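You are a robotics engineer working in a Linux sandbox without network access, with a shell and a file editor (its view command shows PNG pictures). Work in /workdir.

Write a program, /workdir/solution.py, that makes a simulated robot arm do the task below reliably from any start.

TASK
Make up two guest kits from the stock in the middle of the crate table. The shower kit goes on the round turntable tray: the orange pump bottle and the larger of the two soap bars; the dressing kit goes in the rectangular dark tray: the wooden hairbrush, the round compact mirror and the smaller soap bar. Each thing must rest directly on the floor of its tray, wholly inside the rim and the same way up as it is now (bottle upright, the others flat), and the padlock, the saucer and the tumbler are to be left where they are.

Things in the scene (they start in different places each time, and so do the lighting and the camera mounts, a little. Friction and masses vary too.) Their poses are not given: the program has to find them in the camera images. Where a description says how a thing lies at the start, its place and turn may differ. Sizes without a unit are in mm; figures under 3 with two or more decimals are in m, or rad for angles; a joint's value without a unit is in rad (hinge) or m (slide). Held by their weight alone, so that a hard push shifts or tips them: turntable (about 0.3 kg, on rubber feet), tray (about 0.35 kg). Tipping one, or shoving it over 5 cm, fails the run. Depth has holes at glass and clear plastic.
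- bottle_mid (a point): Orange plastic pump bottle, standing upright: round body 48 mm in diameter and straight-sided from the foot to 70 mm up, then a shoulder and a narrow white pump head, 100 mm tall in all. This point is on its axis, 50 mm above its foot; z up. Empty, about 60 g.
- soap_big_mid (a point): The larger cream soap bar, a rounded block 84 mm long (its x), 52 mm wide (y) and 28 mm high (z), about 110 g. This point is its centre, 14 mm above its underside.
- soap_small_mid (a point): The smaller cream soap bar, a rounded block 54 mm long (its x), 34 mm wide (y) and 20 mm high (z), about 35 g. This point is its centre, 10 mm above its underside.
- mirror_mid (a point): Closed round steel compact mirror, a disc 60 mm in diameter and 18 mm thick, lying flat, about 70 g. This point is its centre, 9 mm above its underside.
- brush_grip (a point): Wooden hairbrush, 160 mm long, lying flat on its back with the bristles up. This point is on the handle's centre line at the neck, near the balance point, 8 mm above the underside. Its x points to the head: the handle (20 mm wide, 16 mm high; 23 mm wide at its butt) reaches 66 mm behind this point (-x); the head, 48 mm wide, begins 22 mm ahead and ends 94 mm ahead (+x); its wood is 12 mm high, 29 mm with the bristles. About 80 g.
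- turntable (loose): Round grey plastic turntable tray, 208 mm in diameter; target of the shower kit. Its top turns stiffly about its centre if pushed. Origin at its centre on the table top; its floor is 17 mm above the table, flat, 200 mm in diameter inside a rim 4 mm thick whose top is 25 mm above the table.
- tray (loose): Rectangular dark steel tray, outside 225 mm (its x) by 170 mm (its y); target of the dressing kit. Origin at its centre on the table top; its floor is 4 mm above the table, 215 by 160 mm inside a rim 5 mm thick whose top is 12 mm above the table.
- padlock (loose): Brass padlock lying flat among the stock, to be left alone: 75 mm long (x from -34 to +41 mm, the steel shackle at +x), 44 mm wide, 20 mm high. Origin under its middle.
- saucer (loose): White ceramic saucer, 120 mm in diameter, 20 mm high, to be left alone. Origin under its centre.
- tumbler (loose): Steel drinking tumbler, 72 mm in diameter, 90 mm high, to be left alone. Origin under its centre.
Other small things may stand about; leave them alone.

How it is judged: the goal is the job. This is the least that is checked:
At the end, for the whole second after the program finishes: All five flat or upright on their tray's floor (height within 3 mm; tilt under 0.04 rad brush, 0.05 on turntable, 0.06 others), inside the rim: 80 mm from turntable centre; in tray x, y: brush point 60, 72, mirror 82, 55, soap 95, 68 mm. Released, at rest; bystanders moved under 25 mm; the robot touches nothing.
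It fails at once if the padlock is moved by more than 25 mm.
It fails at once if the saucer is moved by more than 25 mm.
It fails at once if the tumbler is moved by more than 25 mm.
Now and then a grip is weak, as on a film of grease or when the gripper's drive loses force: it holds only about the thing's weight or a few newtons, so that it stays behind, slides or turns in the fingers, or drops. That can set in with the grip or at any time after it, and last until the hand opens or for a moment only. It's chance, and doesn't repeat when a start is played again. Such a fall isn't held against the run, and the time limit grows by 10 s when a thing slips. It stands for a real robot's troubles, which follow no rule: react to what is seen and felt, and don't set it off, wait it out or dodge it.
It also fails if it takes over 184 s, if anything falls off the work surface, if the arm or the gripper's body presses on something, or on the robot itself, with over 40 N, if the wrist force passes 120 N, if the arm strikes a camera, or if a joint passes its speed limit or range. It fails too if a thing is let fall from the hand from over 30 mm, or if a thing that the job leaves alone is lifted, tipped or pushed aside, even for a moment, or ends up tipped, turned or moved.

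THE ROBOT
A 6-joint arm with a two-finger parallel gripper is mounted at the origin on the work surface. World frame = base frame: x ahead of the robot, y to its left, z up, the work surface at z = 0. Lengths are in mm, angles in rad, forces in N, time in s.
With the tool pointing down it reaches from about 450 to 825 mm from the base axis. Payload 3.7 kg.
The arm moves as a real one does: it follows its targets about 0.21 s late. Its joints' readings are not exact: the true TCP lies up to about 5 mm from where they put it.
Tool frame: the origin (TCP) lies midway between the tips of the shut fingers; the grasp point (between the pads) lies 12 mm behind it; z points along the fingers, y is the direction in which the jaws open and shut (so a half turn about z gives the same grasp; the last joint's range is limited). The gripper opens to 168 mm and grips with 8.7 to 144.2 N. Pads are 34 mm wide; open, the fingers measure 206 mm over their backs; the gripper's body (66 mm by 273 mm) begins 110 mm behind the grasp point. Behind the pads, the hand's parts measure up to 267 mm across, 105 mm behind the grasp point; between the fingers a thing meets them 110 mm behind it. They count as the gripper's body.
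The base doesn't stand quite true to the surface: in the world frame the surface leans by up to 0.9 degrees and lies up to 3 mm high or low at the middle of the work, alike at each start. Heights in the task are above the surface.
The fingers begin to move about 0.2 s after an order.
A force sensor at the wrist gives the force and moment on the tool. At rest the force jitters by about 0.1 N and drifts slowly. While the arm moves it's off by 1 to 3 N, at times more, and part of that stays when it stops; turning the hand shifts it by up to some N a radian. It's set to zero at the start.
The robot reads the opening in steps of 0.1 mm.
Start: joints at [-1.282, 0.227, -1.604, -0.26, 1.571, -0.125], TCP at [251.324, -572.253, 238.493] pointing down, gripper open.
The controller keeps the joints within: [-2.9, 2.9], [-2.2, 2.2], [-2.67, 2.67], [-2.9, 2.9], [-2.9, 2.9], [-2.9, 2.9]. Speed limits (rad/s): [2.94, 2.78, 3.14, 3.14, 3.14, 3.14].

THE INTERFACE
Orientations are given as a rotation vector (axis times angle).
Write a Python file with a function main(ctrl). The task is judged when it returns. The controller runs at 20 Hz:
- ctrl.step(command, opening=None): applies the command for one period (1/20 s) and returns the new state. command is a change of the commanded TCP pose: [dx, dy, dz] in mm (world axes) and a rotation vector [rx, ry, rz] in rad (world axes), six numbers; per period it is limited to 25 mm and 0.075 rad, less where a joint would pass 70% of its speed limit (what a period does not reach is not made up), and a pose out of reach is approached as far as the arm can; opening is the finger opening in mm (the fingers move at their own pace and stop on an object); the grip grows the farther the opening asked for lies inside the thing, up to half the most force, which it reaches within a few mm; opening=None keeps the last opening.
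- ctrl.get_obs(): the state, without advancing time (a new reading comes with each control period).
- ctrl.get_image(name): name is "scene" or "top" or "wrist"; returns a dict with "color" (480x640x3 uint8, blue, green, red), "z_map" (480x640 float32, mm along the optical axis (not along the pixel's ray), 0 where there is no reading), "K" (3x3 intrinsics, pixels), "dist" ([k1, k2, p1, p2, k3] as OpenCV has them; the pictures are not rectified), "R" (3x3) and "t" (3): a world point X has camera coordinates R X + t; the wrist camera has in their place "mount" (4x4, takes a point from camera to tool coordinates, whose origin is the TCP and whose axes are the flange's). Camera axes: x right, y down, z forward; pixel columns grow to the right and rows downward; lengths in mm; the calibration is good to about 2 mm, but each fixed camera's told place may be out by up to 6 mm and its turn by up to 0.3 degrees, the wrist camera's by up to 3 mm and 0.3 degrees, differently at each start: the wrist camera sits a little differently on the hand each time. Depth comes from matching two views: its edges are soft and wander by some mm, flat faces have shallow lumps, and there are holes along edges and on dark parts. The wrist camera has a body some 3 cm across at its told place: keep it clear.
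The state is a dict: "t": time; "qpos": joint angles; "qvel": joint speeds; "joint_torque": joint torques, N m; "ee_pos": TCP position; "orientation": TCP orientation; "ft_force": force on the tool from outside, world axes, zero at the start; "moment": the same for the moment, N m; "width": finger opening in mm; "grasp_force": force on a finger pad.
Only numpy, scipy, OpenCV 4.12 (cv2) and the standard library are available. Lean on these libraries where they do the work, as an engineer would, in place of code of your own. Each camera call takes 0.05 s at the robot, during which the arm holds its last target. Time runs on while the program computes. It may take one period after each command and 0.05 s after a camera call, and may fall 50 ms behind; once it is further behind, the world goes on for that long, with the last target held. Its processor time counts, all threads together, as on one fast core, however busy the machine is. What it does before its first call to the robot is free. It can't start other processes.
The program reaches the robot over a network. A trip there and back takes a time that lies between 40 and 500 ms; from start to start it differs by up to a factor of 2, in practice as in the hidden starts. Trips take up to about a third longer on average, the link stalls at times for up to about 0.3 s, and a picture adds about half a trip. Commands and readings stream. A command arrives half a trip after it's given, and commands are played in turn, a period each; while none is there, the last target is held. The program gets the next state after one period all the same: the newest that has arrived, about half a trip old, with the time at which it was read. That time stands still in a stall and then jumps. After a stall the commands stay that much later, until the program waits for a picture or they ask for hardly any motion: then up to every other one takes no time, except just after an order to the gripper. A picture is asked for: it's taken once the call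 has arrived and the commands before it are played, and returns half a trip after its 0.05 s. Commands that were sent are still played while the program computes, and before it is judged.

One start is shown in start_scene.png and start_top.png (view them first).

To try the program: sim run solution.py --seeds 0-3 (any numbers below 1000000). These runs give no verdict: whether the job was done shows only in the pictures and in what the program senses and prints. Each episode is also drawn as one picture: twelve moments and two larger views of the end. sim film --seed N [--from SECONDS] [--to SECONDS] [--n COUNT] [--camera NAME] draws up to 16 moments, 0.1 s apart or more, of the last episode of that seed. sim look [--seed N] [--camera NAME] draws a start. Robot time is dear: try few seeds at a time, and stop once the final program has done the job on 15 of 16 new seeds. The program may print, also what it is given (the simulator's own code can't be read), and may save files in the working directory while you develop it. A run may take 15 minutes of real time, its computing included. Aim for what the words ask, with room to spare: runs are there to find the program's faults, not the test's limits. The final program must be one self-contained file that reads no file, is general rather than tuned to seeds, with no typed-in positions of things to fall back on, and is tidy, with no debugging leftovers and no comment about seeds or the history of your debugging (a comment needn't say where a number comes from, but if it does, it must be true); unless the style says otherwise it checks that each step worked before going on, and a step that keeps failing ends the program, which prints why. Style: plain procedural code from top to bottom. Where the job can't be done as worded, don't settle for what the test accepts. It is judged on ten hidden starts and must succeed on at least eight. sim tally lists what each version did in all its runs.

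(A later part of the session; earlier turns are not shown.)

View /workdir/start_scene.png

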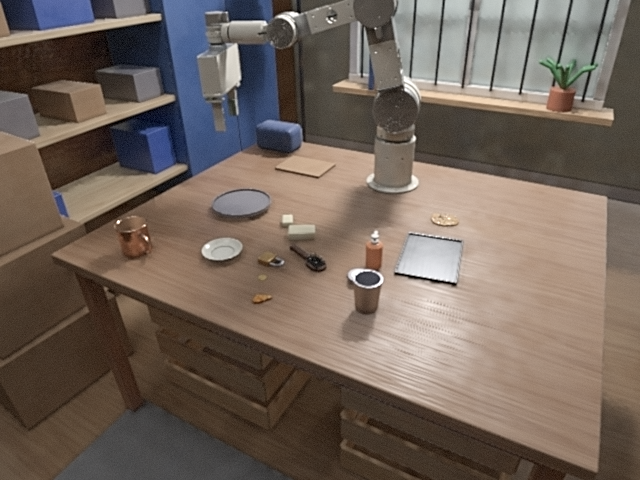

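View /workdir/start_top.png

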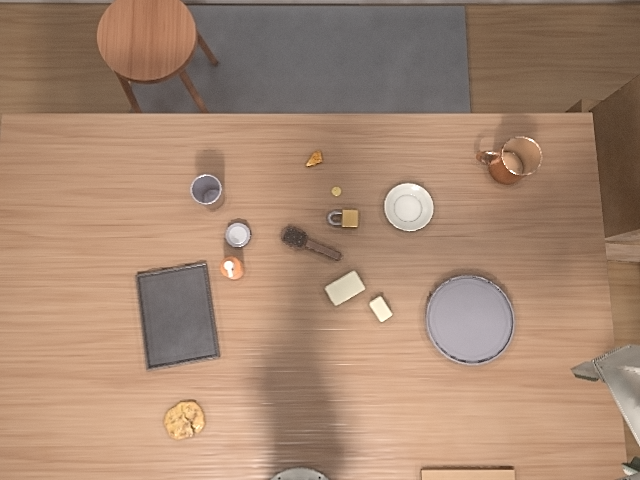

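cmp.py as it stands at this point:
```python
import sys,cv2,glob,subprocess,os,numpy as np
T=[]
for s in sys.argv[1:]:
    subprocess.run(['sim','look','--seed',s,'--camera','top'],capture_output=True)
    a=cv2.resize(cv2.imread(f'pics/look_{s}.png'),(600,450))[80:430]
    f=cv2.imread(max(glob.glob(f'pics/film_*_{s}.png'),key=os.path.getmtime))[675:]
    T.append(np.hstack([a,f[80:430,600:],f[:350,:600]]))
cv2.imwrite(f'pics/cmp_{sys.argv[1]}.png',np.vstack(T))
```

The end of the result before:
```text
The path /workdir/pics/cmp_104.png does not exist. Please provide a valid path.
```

```bash
cd /workdir; ls pics | grep look; python3 - <<'E'
s=open('cmp.py').read()
s=s.replace("    subprocess.run(['sim','look','--seed',s,'--camera','top'],capture_output=True)","    p=subprocess.run(['sim','look','--seed',s,'--camera','top'],capture_output=True,text=True).stdout.split()[-1]").replace("f'pics/look_{s}.png'","p")
open('cmp.py','w').write(s)
E
python3 cmp.py 100 101 102 103; python3 cmp.py 104 105 106 107
```

View /workdir/pics/cmp_100.png

View /workdir/pics/cmp_104.png

```text
look_1.png
look_2.png
look_3.png
look_4.png
look_5.png
look_6.png
look_7.png
look_8.png
```

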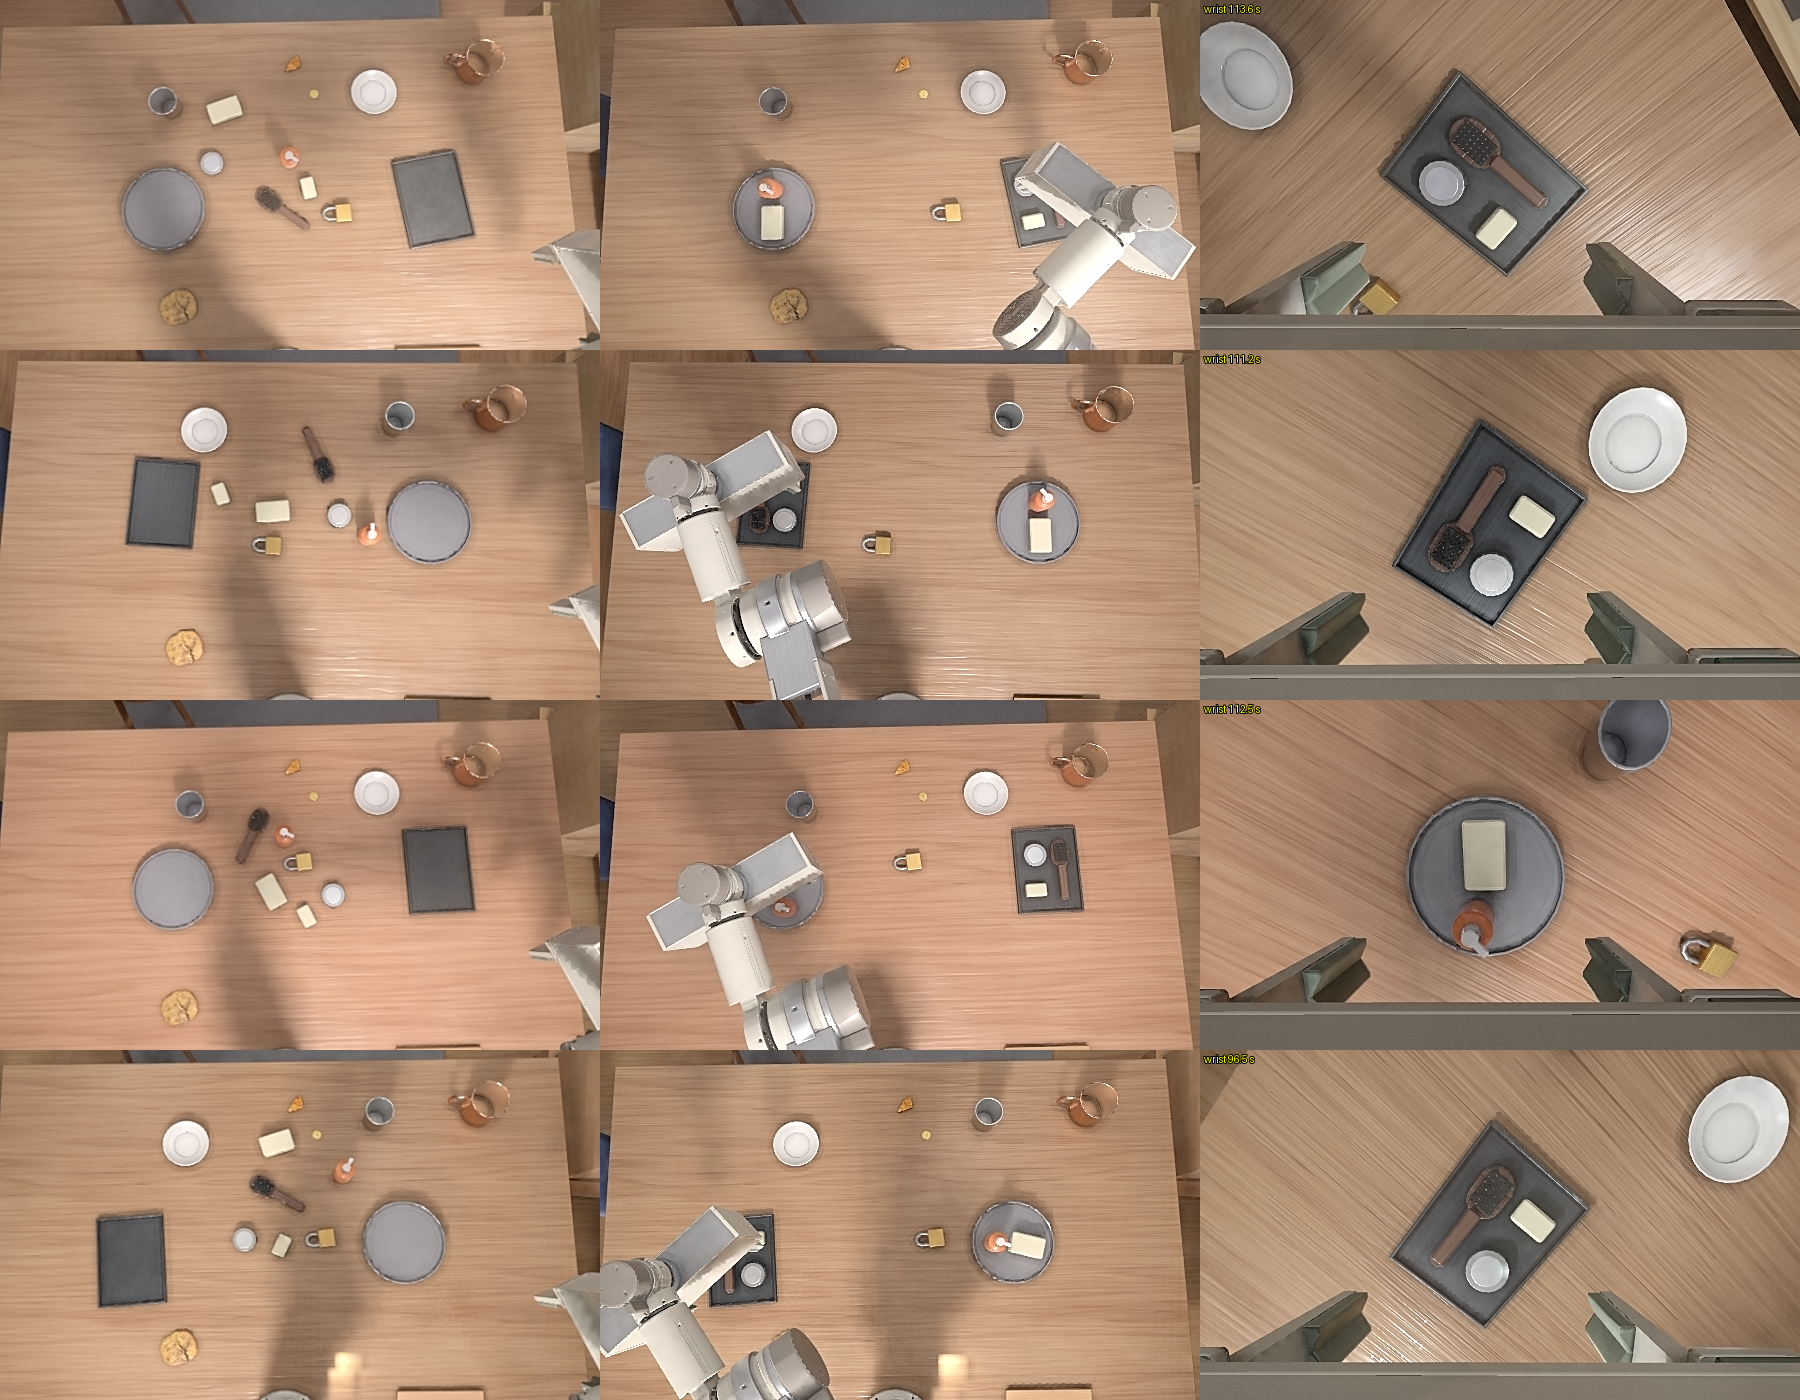

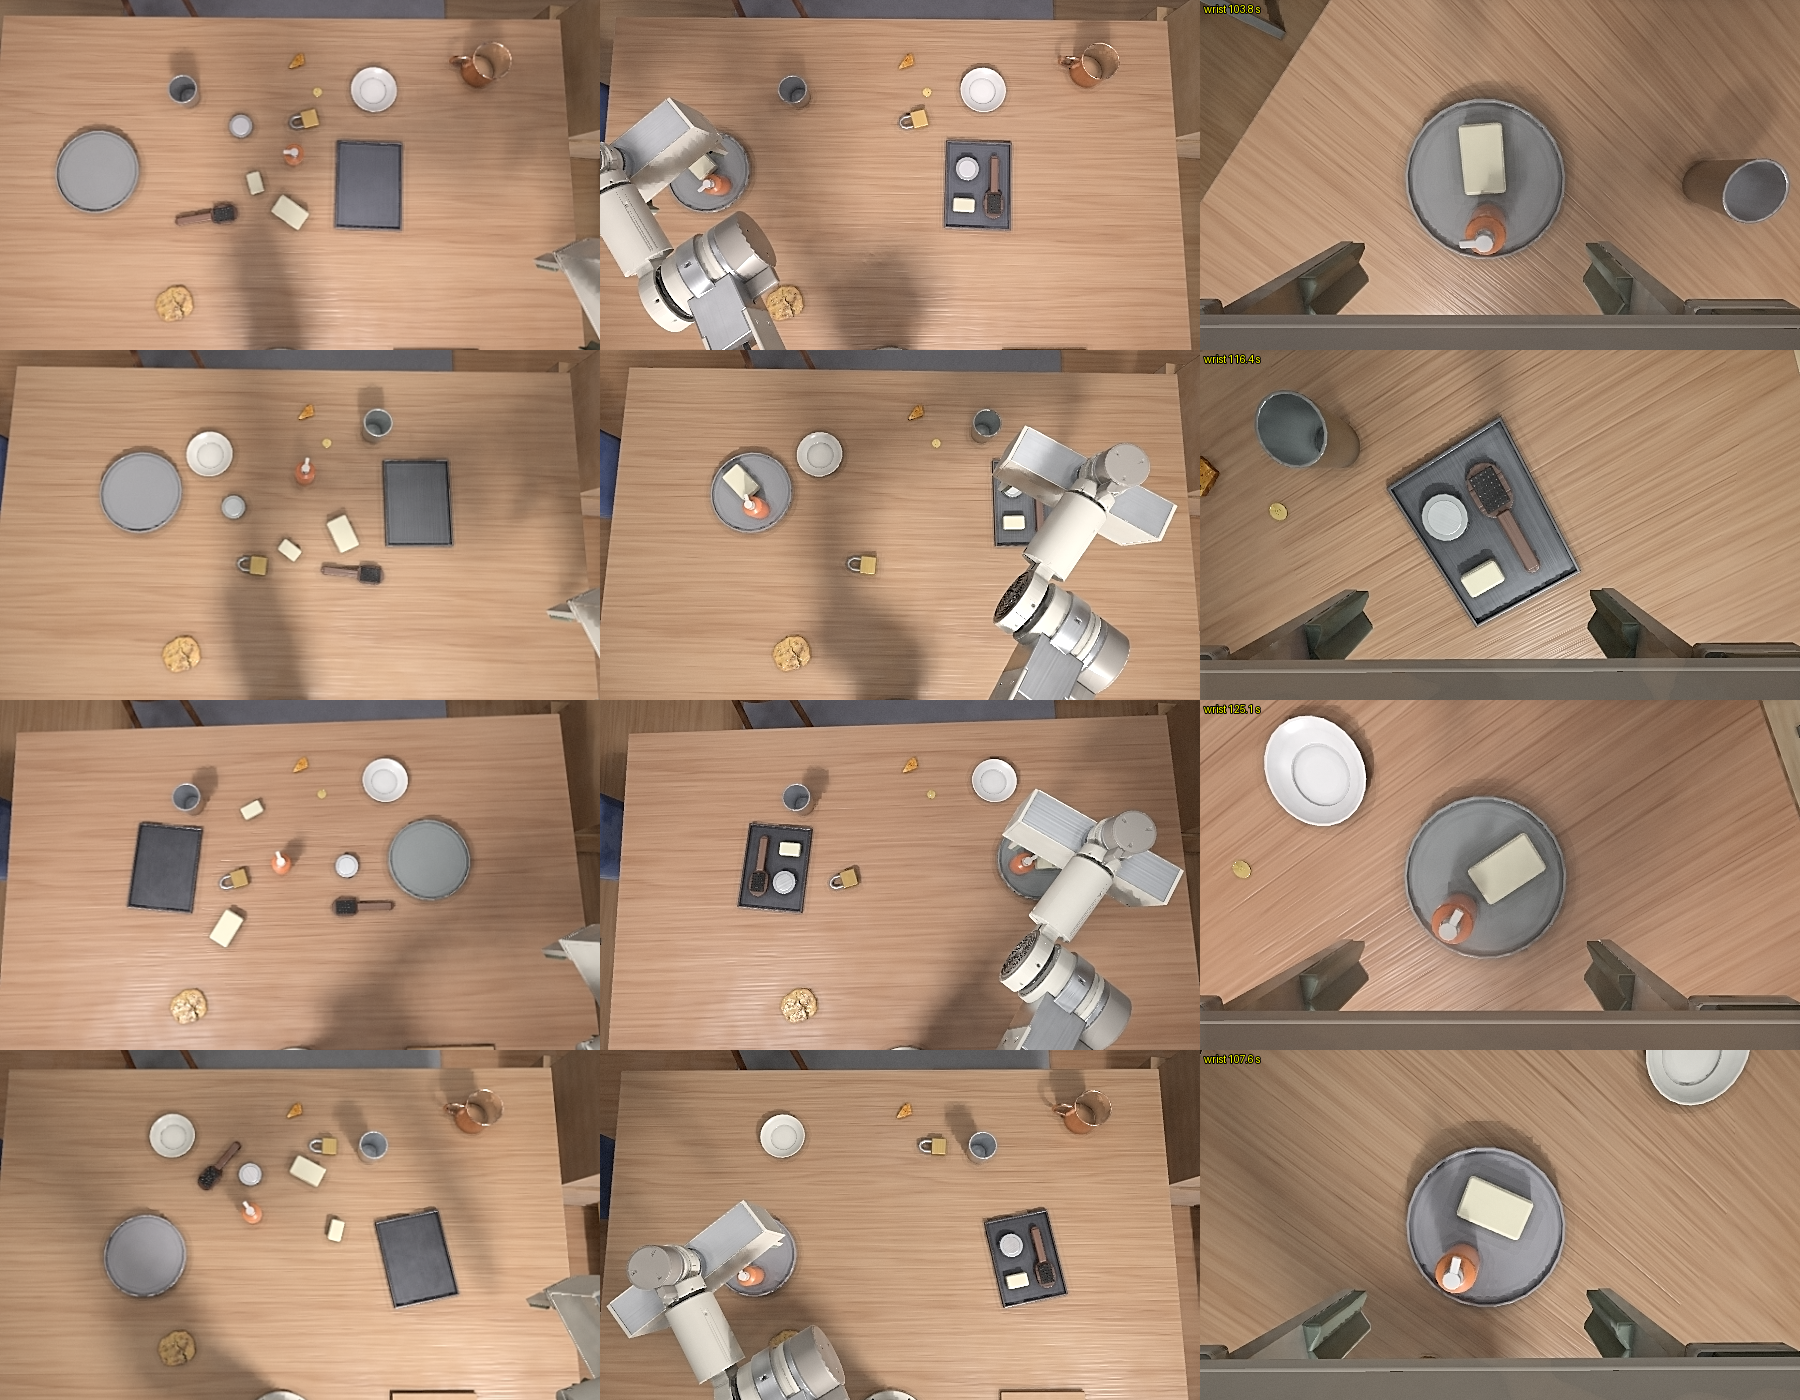

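```bash
cd /workdir; sim run solution.py --seeds 108-111; sim run solution.py --seeds 112-115; python3 cmp.py 108 109 110 111; python3 cmp.py 112 113 114 115
```

View /workdir/pics/cmp_108.png

View /workdir/pics/cmp_112.png

```text
seed 108: ran (97.76 s, 1.56 s of it while the program computed)
  peaks (forces smoothed over 0.04 s; joint_speed as a share of its limit): {'wrist_N': 2.93, 'joint_speed': 0.35}
  printed:
    brush: placed at 22.6 s, 26 mm inside the rim, raised 1.1 mm, tilt 0.006
    mirror: placed at 40.1 s, 14 mm inside the rim, raised 0.2 mm, tilt 0.008
    small soap: placed at 57.8 s, 15 mm inside the rim, raised 0.1 mm, tilt 0.002
    big soap: placed at 75.2 s, 20 mm inside the rim, raised 0.4 mm, tilt 0.003
    bottle: placed at 91.9 s, 25 mm inside the rim, raised 0.5 mm, tilt 0.000
    Both kits are made up, at 96.3 s.
seed 109: ran (116.73 s, 1.75 s of it while the program computed)
  peaks (forces smoothed over 0.04 s; joint_speed as a share of its limit): {'wrist_N': 9.7, 'joint_speed': 0.38}
  printed:
    brush: the grip is failing at 15.2 s
    brush: it has moved 2 mm in the hand; setting it down
    brush: not in place at 20.0 s, -272 mm inside the rim, raised 1.1 mm, tilt 0.010
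    brush: placed at 34.1 s, 26 mm inside the rim, raised 1.1 mm, tilt 0.005
    mirror: placed at 51.6 s, 19 mm inside the rim, raised 0.2 mm, tilt 0.004
    small soap: placed at 71.2 s, 16 mm inside the rim, raised 0.0 mm, tilt 0.007
    big soap: placed at 92.8 s, 18 mm inside the rim, raised 0.5 mm, tilt 0.002
    bottle: placed at 109.5 s, 26 mm inside the rim, raised 0.7 mm, tilt 0.000
    Both kits are made up, at 115.3 s.
seed 110: ran (113.17 s, 1.68 s of it while the program computed)
  peaks (forces smoothed over 0.04 s; joint_speed as a share of its limit): {'wrist_N': 2.89, 'joint_speed': 0.38}
  printed:
    brush: placed at 24.4 s, 25 mm inside the rim, raised 1.1 mm, tilt 0.012
    mirror: placed at 42.1 s, 14 mm inside the rim, raised 0.2 mm, tilt 0.002
    small soap: the grip is failing at 48.9 s
    small soap: it has moved 1 mm in the hand; setting it down
    small soap: not in place at 52.0 s, -364 mm inside the rim, raised 0.0 mm, tilt 0.012
    small soap: placed at 69.8 s, 17 mm inside the rim, raised 0.0 mm, tilt 0.007
    big soap: placed at 88.0 s, 19 mm inside the rim, raised 0.5 mm, tilt 0.002
    bottle: placed at 106.9 s, 27 mm inside the rim, raised 0.6 mm, tilt 0.000
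    Both kits are made up, at 111.6 s.
seed 111: ran (104.31 s, 1.9 s of it while the program computed)
  peaks (forces smoothed over 0.04 s; joint_speed as a share of its limit): {'wrist_N': 2.91, 'joint_speed': 0.33}
  printed:
    brush: placed at 23.2 s, 26 mm inside the rim, raised 1.0 mm, tilt 0.004
    mirror: placed at 39.3 s, 13 mm inside the rim, raised 0.2 mm, tilt 0.002
    small soap: placed at 55.9 s, 17 mm inside the rim, raised 0.0 mm, tilt 0.003
    big soap: placed at 73.4 s, 19 mm inside the rim, raised 0.4 mm, tilt 0.001
    bottle: the grip is failing at 80.3 s
    bottle: it has moved 0 mm in the hand; setting it down
    bottle: not in place at 83.2 s, -328 mm inside the rim, raised 0.1 mm, tilt 0.000
    bottle: placed at 98.5 s, 24 mm inside the rim, raised 0.4 mm, tilt 0.000
    Both kits are made up, at 102.8 s.
seed 108 drawn, picture: /workdir/pics/film_33_108.png
seed 109 drawn, picture: /workdir/pics/film_33_109.png
seed 110 drawn, picture: /workdir/pics/film_33_110.png
seed 111 drawn, picture: /workdir/pics/film_33_111.png
4 run
seed 112: ran (110.49 s, 2.23 s of it while the program computed)
  peaks (forces smoothed over 0.04 s; joint_speed as a share of its limit): {'wrist_N': 4.12, 'joint_speed': 0.39}
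  printed:
    brush: placed at 23.8 s, 26 mm inside the rim, raised 1.1 mm, tilt 0.005
    mirror: placed at 37.2 s, 16 mm inside the rim, raised 0.2 mm, tilt 0.002
    small soap: placed at 57.5 s, 13 mm inside the rim, raised 0.0 mm, tilt 0.009
    big soap: placed at 74.9 s, 19 mm inside the rim, raised 0.5 mm, tilt 0.001
    bottle: the grip is failing at 82.2 s
    bottle: it has moved 1 mm in the hand; setting it down
    bottle: not in place at 87.7 s, -341 mm inside the rim, raised 0.1 mm, tilt 0.000
    bottle: placed at 104.4 s, 27 mm inside the rim, raised 0.5 mm, tilt 0.000
    Both kits are made up, at 108.9 s.
seed 113: ran (125.36 s, 2.23 s of it while the program computed)
  peaks (forces smoothed over 0.04 s; joint_speed as a share of its limit): {'wrist_N': 2.79, 'joint_speed': 0.4}
  printed:
    brush: placed at 25.9 s, 25 mm inside the rim, raised 1.3 mm, tilt 0.010
    mirror: placed at 46.1 s, 17 mm inside the rim, raised 0.2 mm, tilt 0.003
    small soap: placed at 69.9 s, 17 mm inside the rim, raised 0.2 mm, tilt 0.010
    big soap: placed at 90.5 s, 20 mm inside the rim, raised 0.6 mm, tilt 0.003
    bottle: the grip is failing at 97.4 s
    bottle: it has moved 0 mm in the hand; setting it down
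    bottle: not in place at 100.6 s, -231 mm inside the rim, raised 0.3 mm, tilt 0.000
    bottle: placed at 117.9 s, 17 mm inside the rim, raised 0.7 mm, tilt 0.000
    Both kits are made up, at 123.8 s.
seed 114: ran (91.47 s, 1.66 s of it while the program computed)
  peaks (forces smoothed over 0.04 s; joint_speed as a share of its limit): {'wrist_N': 2.67, 'joint_speed': 0.35}
  printed:
    brush: placed at 20.4 s, 25 mm inside the rim, raised 1.3 mm, tilt 0.014
    mirror: placed at 36.1 s, 14 mm inside the rim, raised 0.2 mm, tilt 0.007
    small soap: placed at 52.7 s, 16 mm inside the rim, raised 0.1 mm, tilt 0.011
    bottle: placed at 69.9 s, 24 mm inside the rim, raised 0.6 mm, tilt 0.000
    big soap: placed at 85.9 s, 19 mm inside the rim, raised 0.5 mm, tilt 0.003
    Both kits are made up, at 90.0 s.
seed 115: ran (99.57 s, 1.62 s of it while the program computed)
  peaks (forces smoothed over 0.04 s; joint_speed as a share of its limit): {'wrist_N': 2.83, 'joint_speed': 0.32}
  printed:
    brush: placed at 25.6 s, 25 mm inside the rim, raised 1.1 mm, tilt 0.004
    mirror: placed at 43.3 s, 19 mm inside the rim, raised 0.1 mm, tilt 0.003
    small soap: placed at 62.0 s, 17 mm inside the rim, raised 0.1 mm, tilt 0.005
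    big soap: placed at 78.3 s, 20 mm inside the rim, raised 0.6 mm, tilt 0.002
    bottle: placed at 93.5 s, 25 mm inside the rim, raised 0.7 mm, tilt 0.000
    Both kits are made up, at 98.1 s.
seed 112 drawn, picture: /workdir/pics/film_37_112.png
seed 113 drawn, picture: /workdir/pics/film_37_113.png
seed 114 drawn, picture: /workdir/pics/film_37_114.png
seed 115 drawn, picture: /workdir/pics/film_37_115.png
4 run
```

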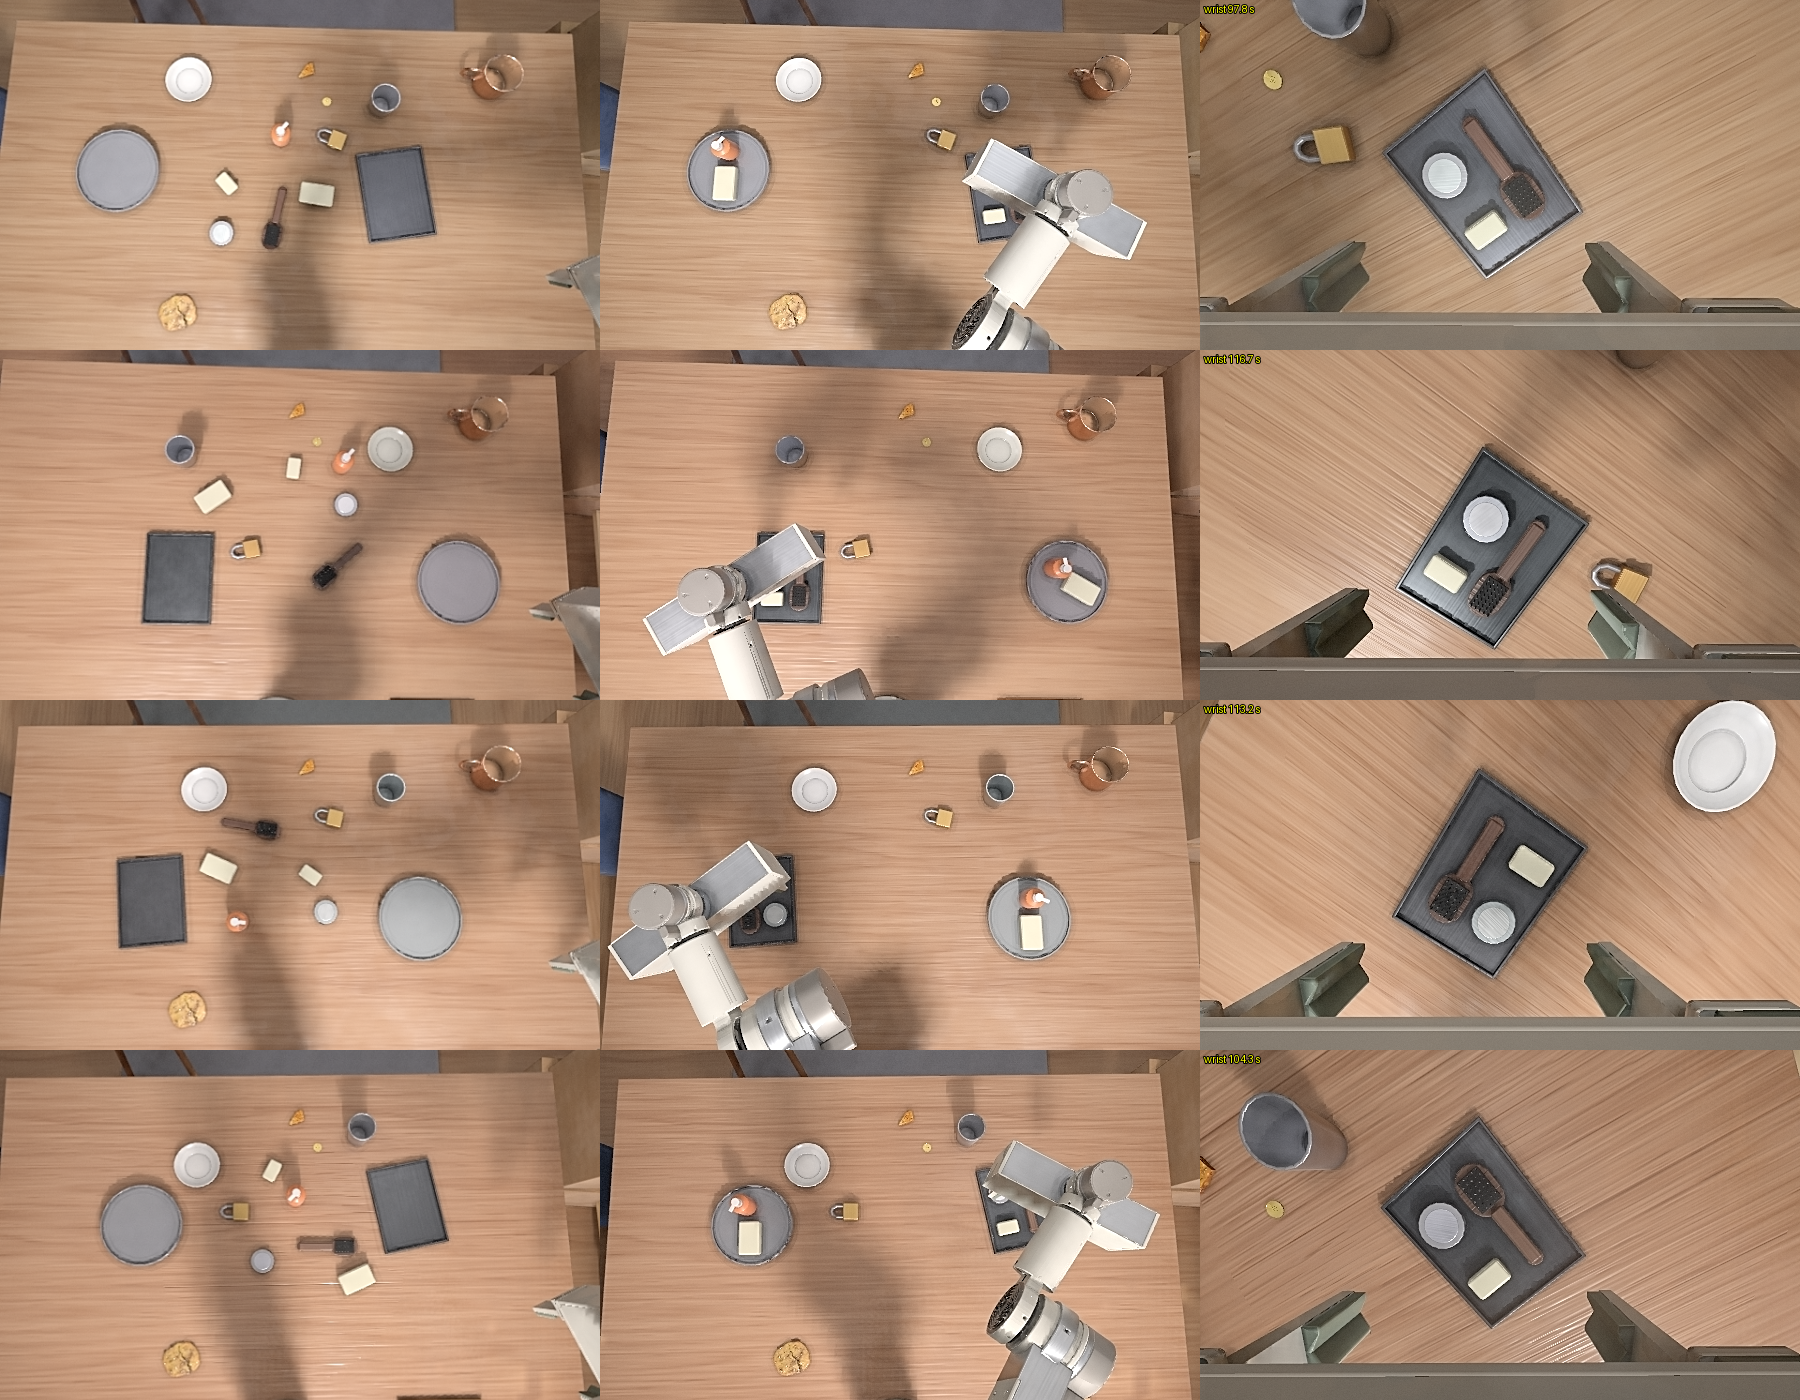

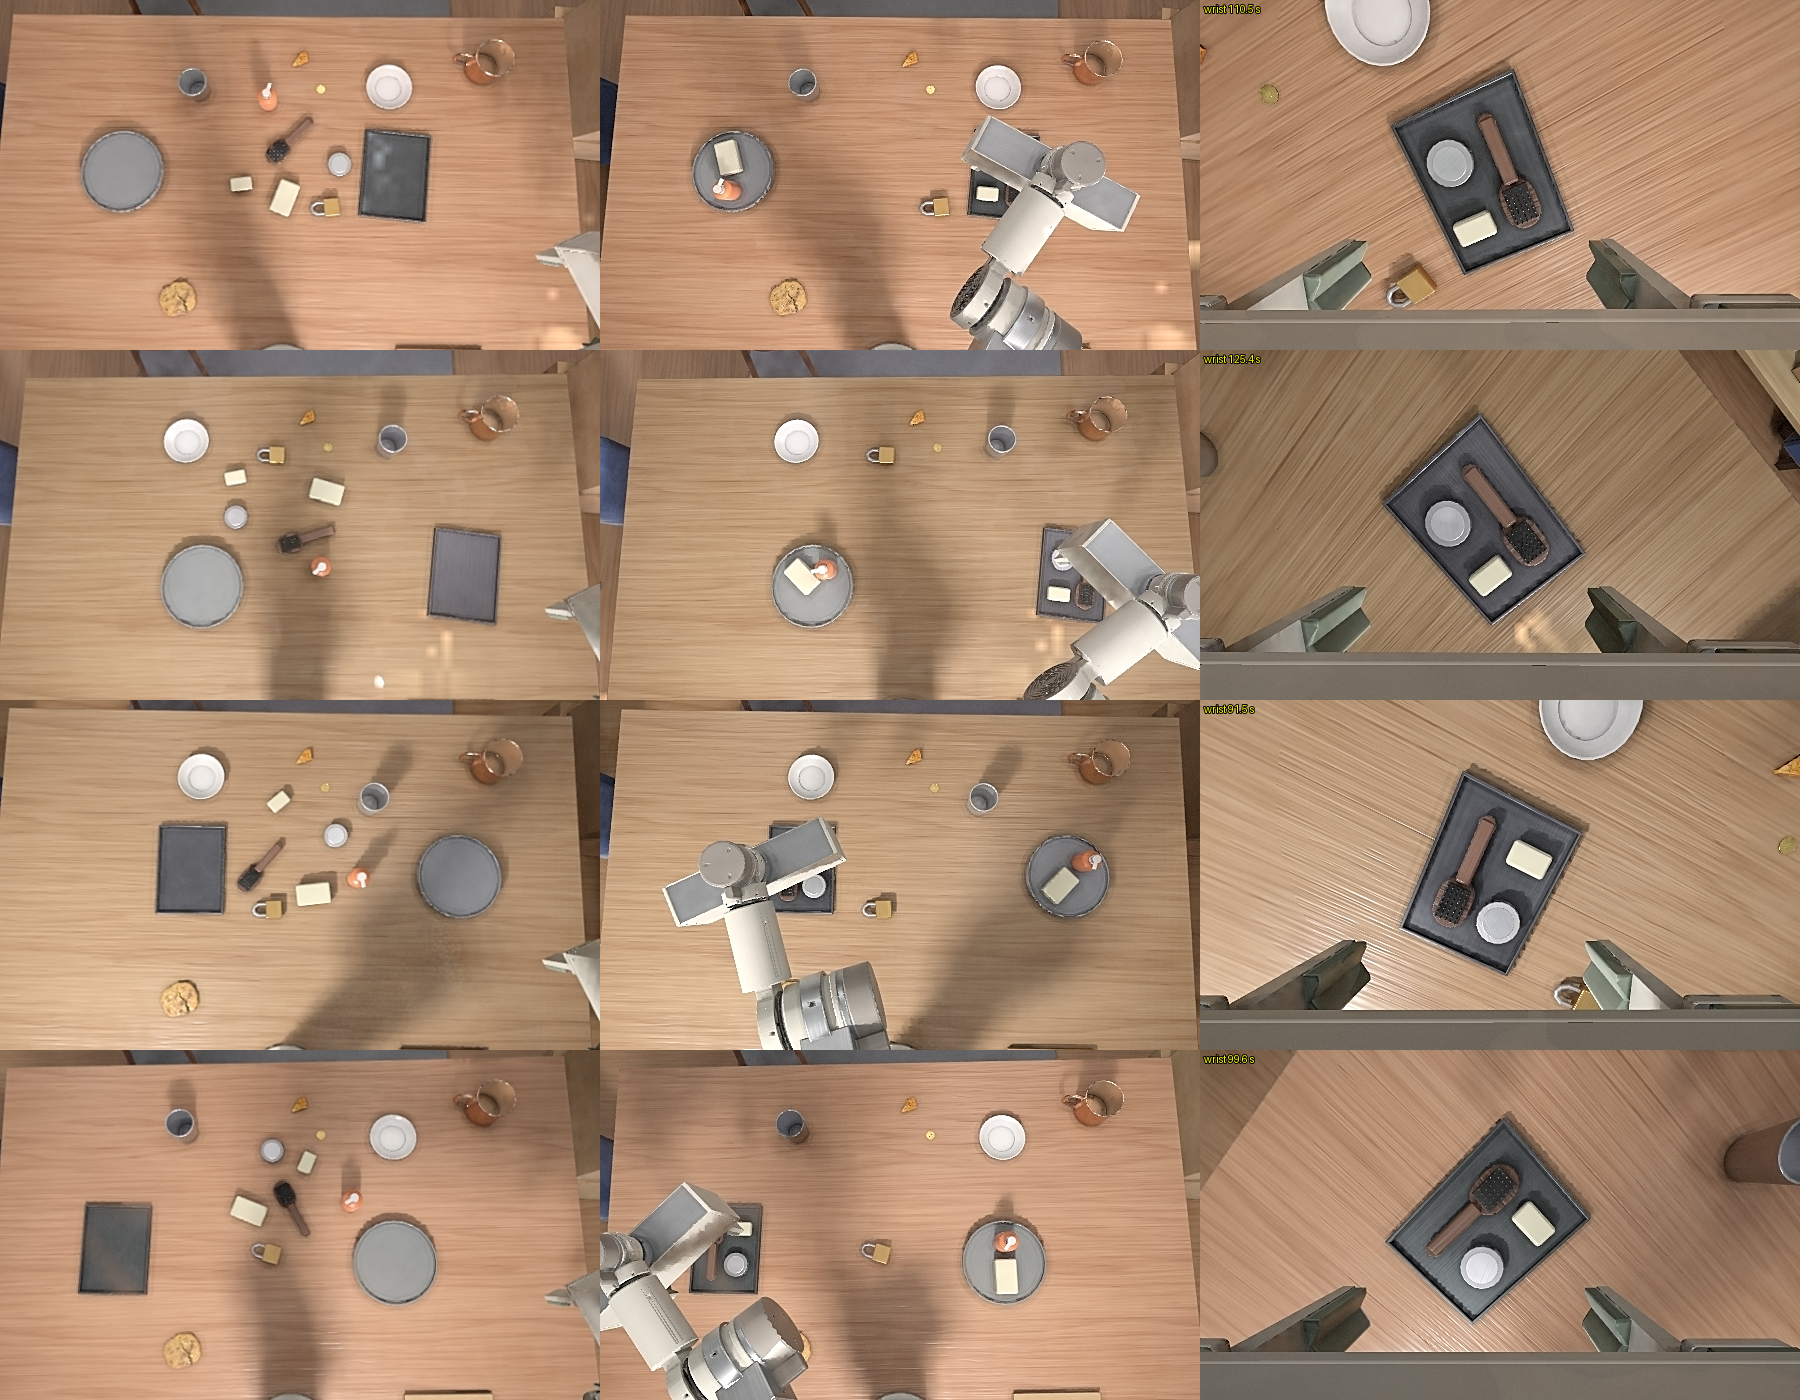

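```bash
cd /workdir; sim film --seed 113 --from 113 --to 120 --n 8 --camera wrist; sim tally; md5sum solution.py; grep -nE "open\(|pickle|seed|import" solution.py
```

```bash
cd /workdir; cp $(ls -t pics/part_* | head -1) pics/last.png
```

View /workdir/pics/last.png

```text
picture: /workdir/pics/part_1_113.png
version 1, cap0.py: 1 runs, on seeds 0; peak wrist force 2 N, highest fall 0 mm, largest shift of a thing to be left alone 0 mm
version 2, cap1.py: 3 runs, on seeds 0-2; peak wrist force 3 N, highest fall 0 mm, largest shift of a thing to be left alone 0 mm
version 3, cap2.py: 6 runs, on seeds 3-8; peak wrist force 43 N, highest fall 0 mm, largest shift of a thing to be left alone 0 mm
version 4, dev.py: 2 runs, on seeds 0-1; peak wrist force 16 N, highest fall 0 mm, largest shift of a thing to be left alone 0 mm
version 5, dev.py: 4 runs, on seeds 1-4; peak wrist force 3 N, highest fall 0 mm, largest shift of a thing to be left alone 0 mm
version 6, dev_rim.py: 2 runs, on seeds 5-6; peak wrist force 11 N, highest fall 6 mm, largest shift of a thing to be left alone 0 mm
version 7, dev_drop.py: 1 runs, on seeds 7; peak wrist force 20 N, highest fall 11 mm, largest shift of a thing to be left alone 0 mm
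version 8, dev_drop.py: 2 runs, on seeds 7-8; peak wrist force 14 N, highest fall 12 mm, largest shift of a thing to be left alone 0 mm
version 9, solution.py as it stands: 16 runs, on seeds 100-115; peak wrist force 10 N, highest fall 1 mm, largest shift of a thing to be left alone 0 mm
6880a38a97ebd2e863c9a4d62a5846b8  solution.py
7:from types import SimpleNamespace
9:import cv2
10:import numpy as np
11:from scipy.optimize import least_squares
12:from scipy.spatial.distance import cdist
13:from scipy.spatial.transform import Rotation
```

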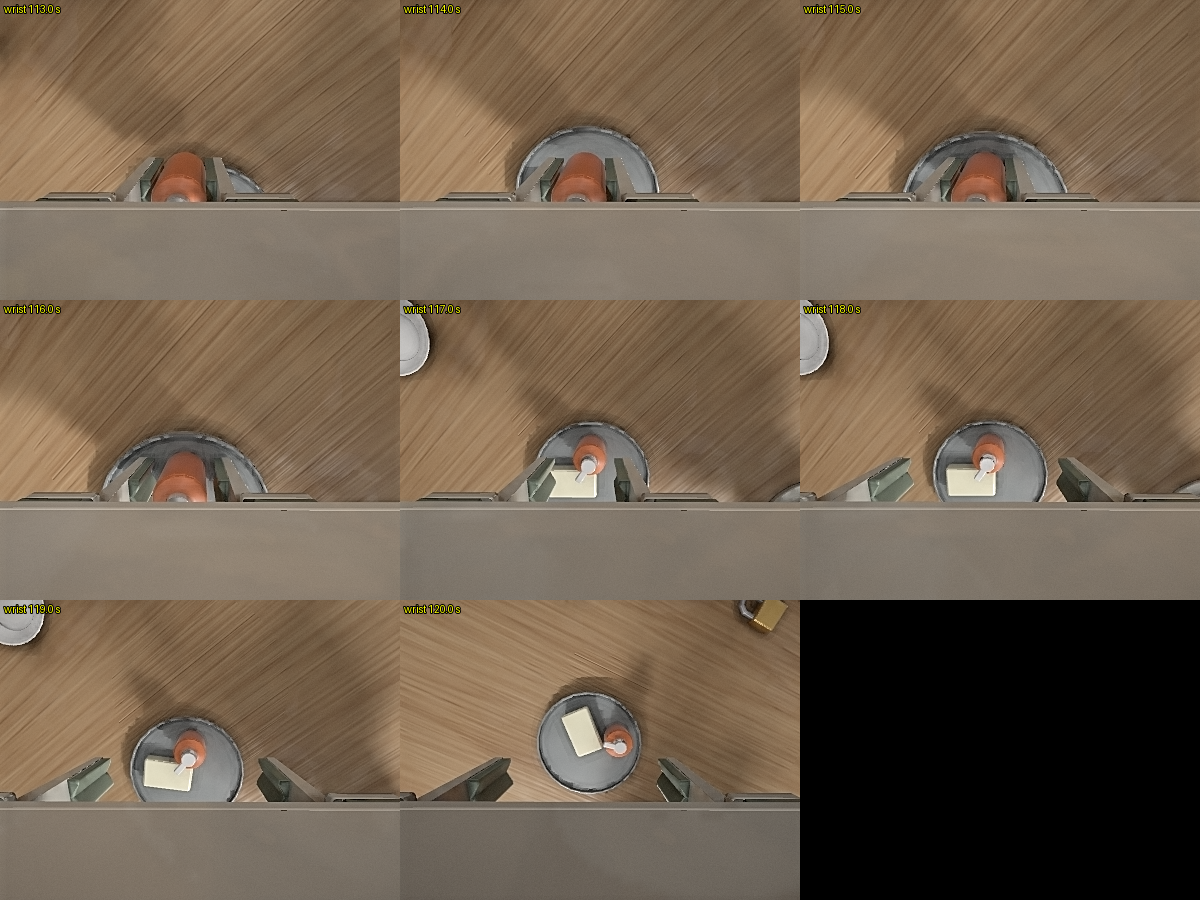

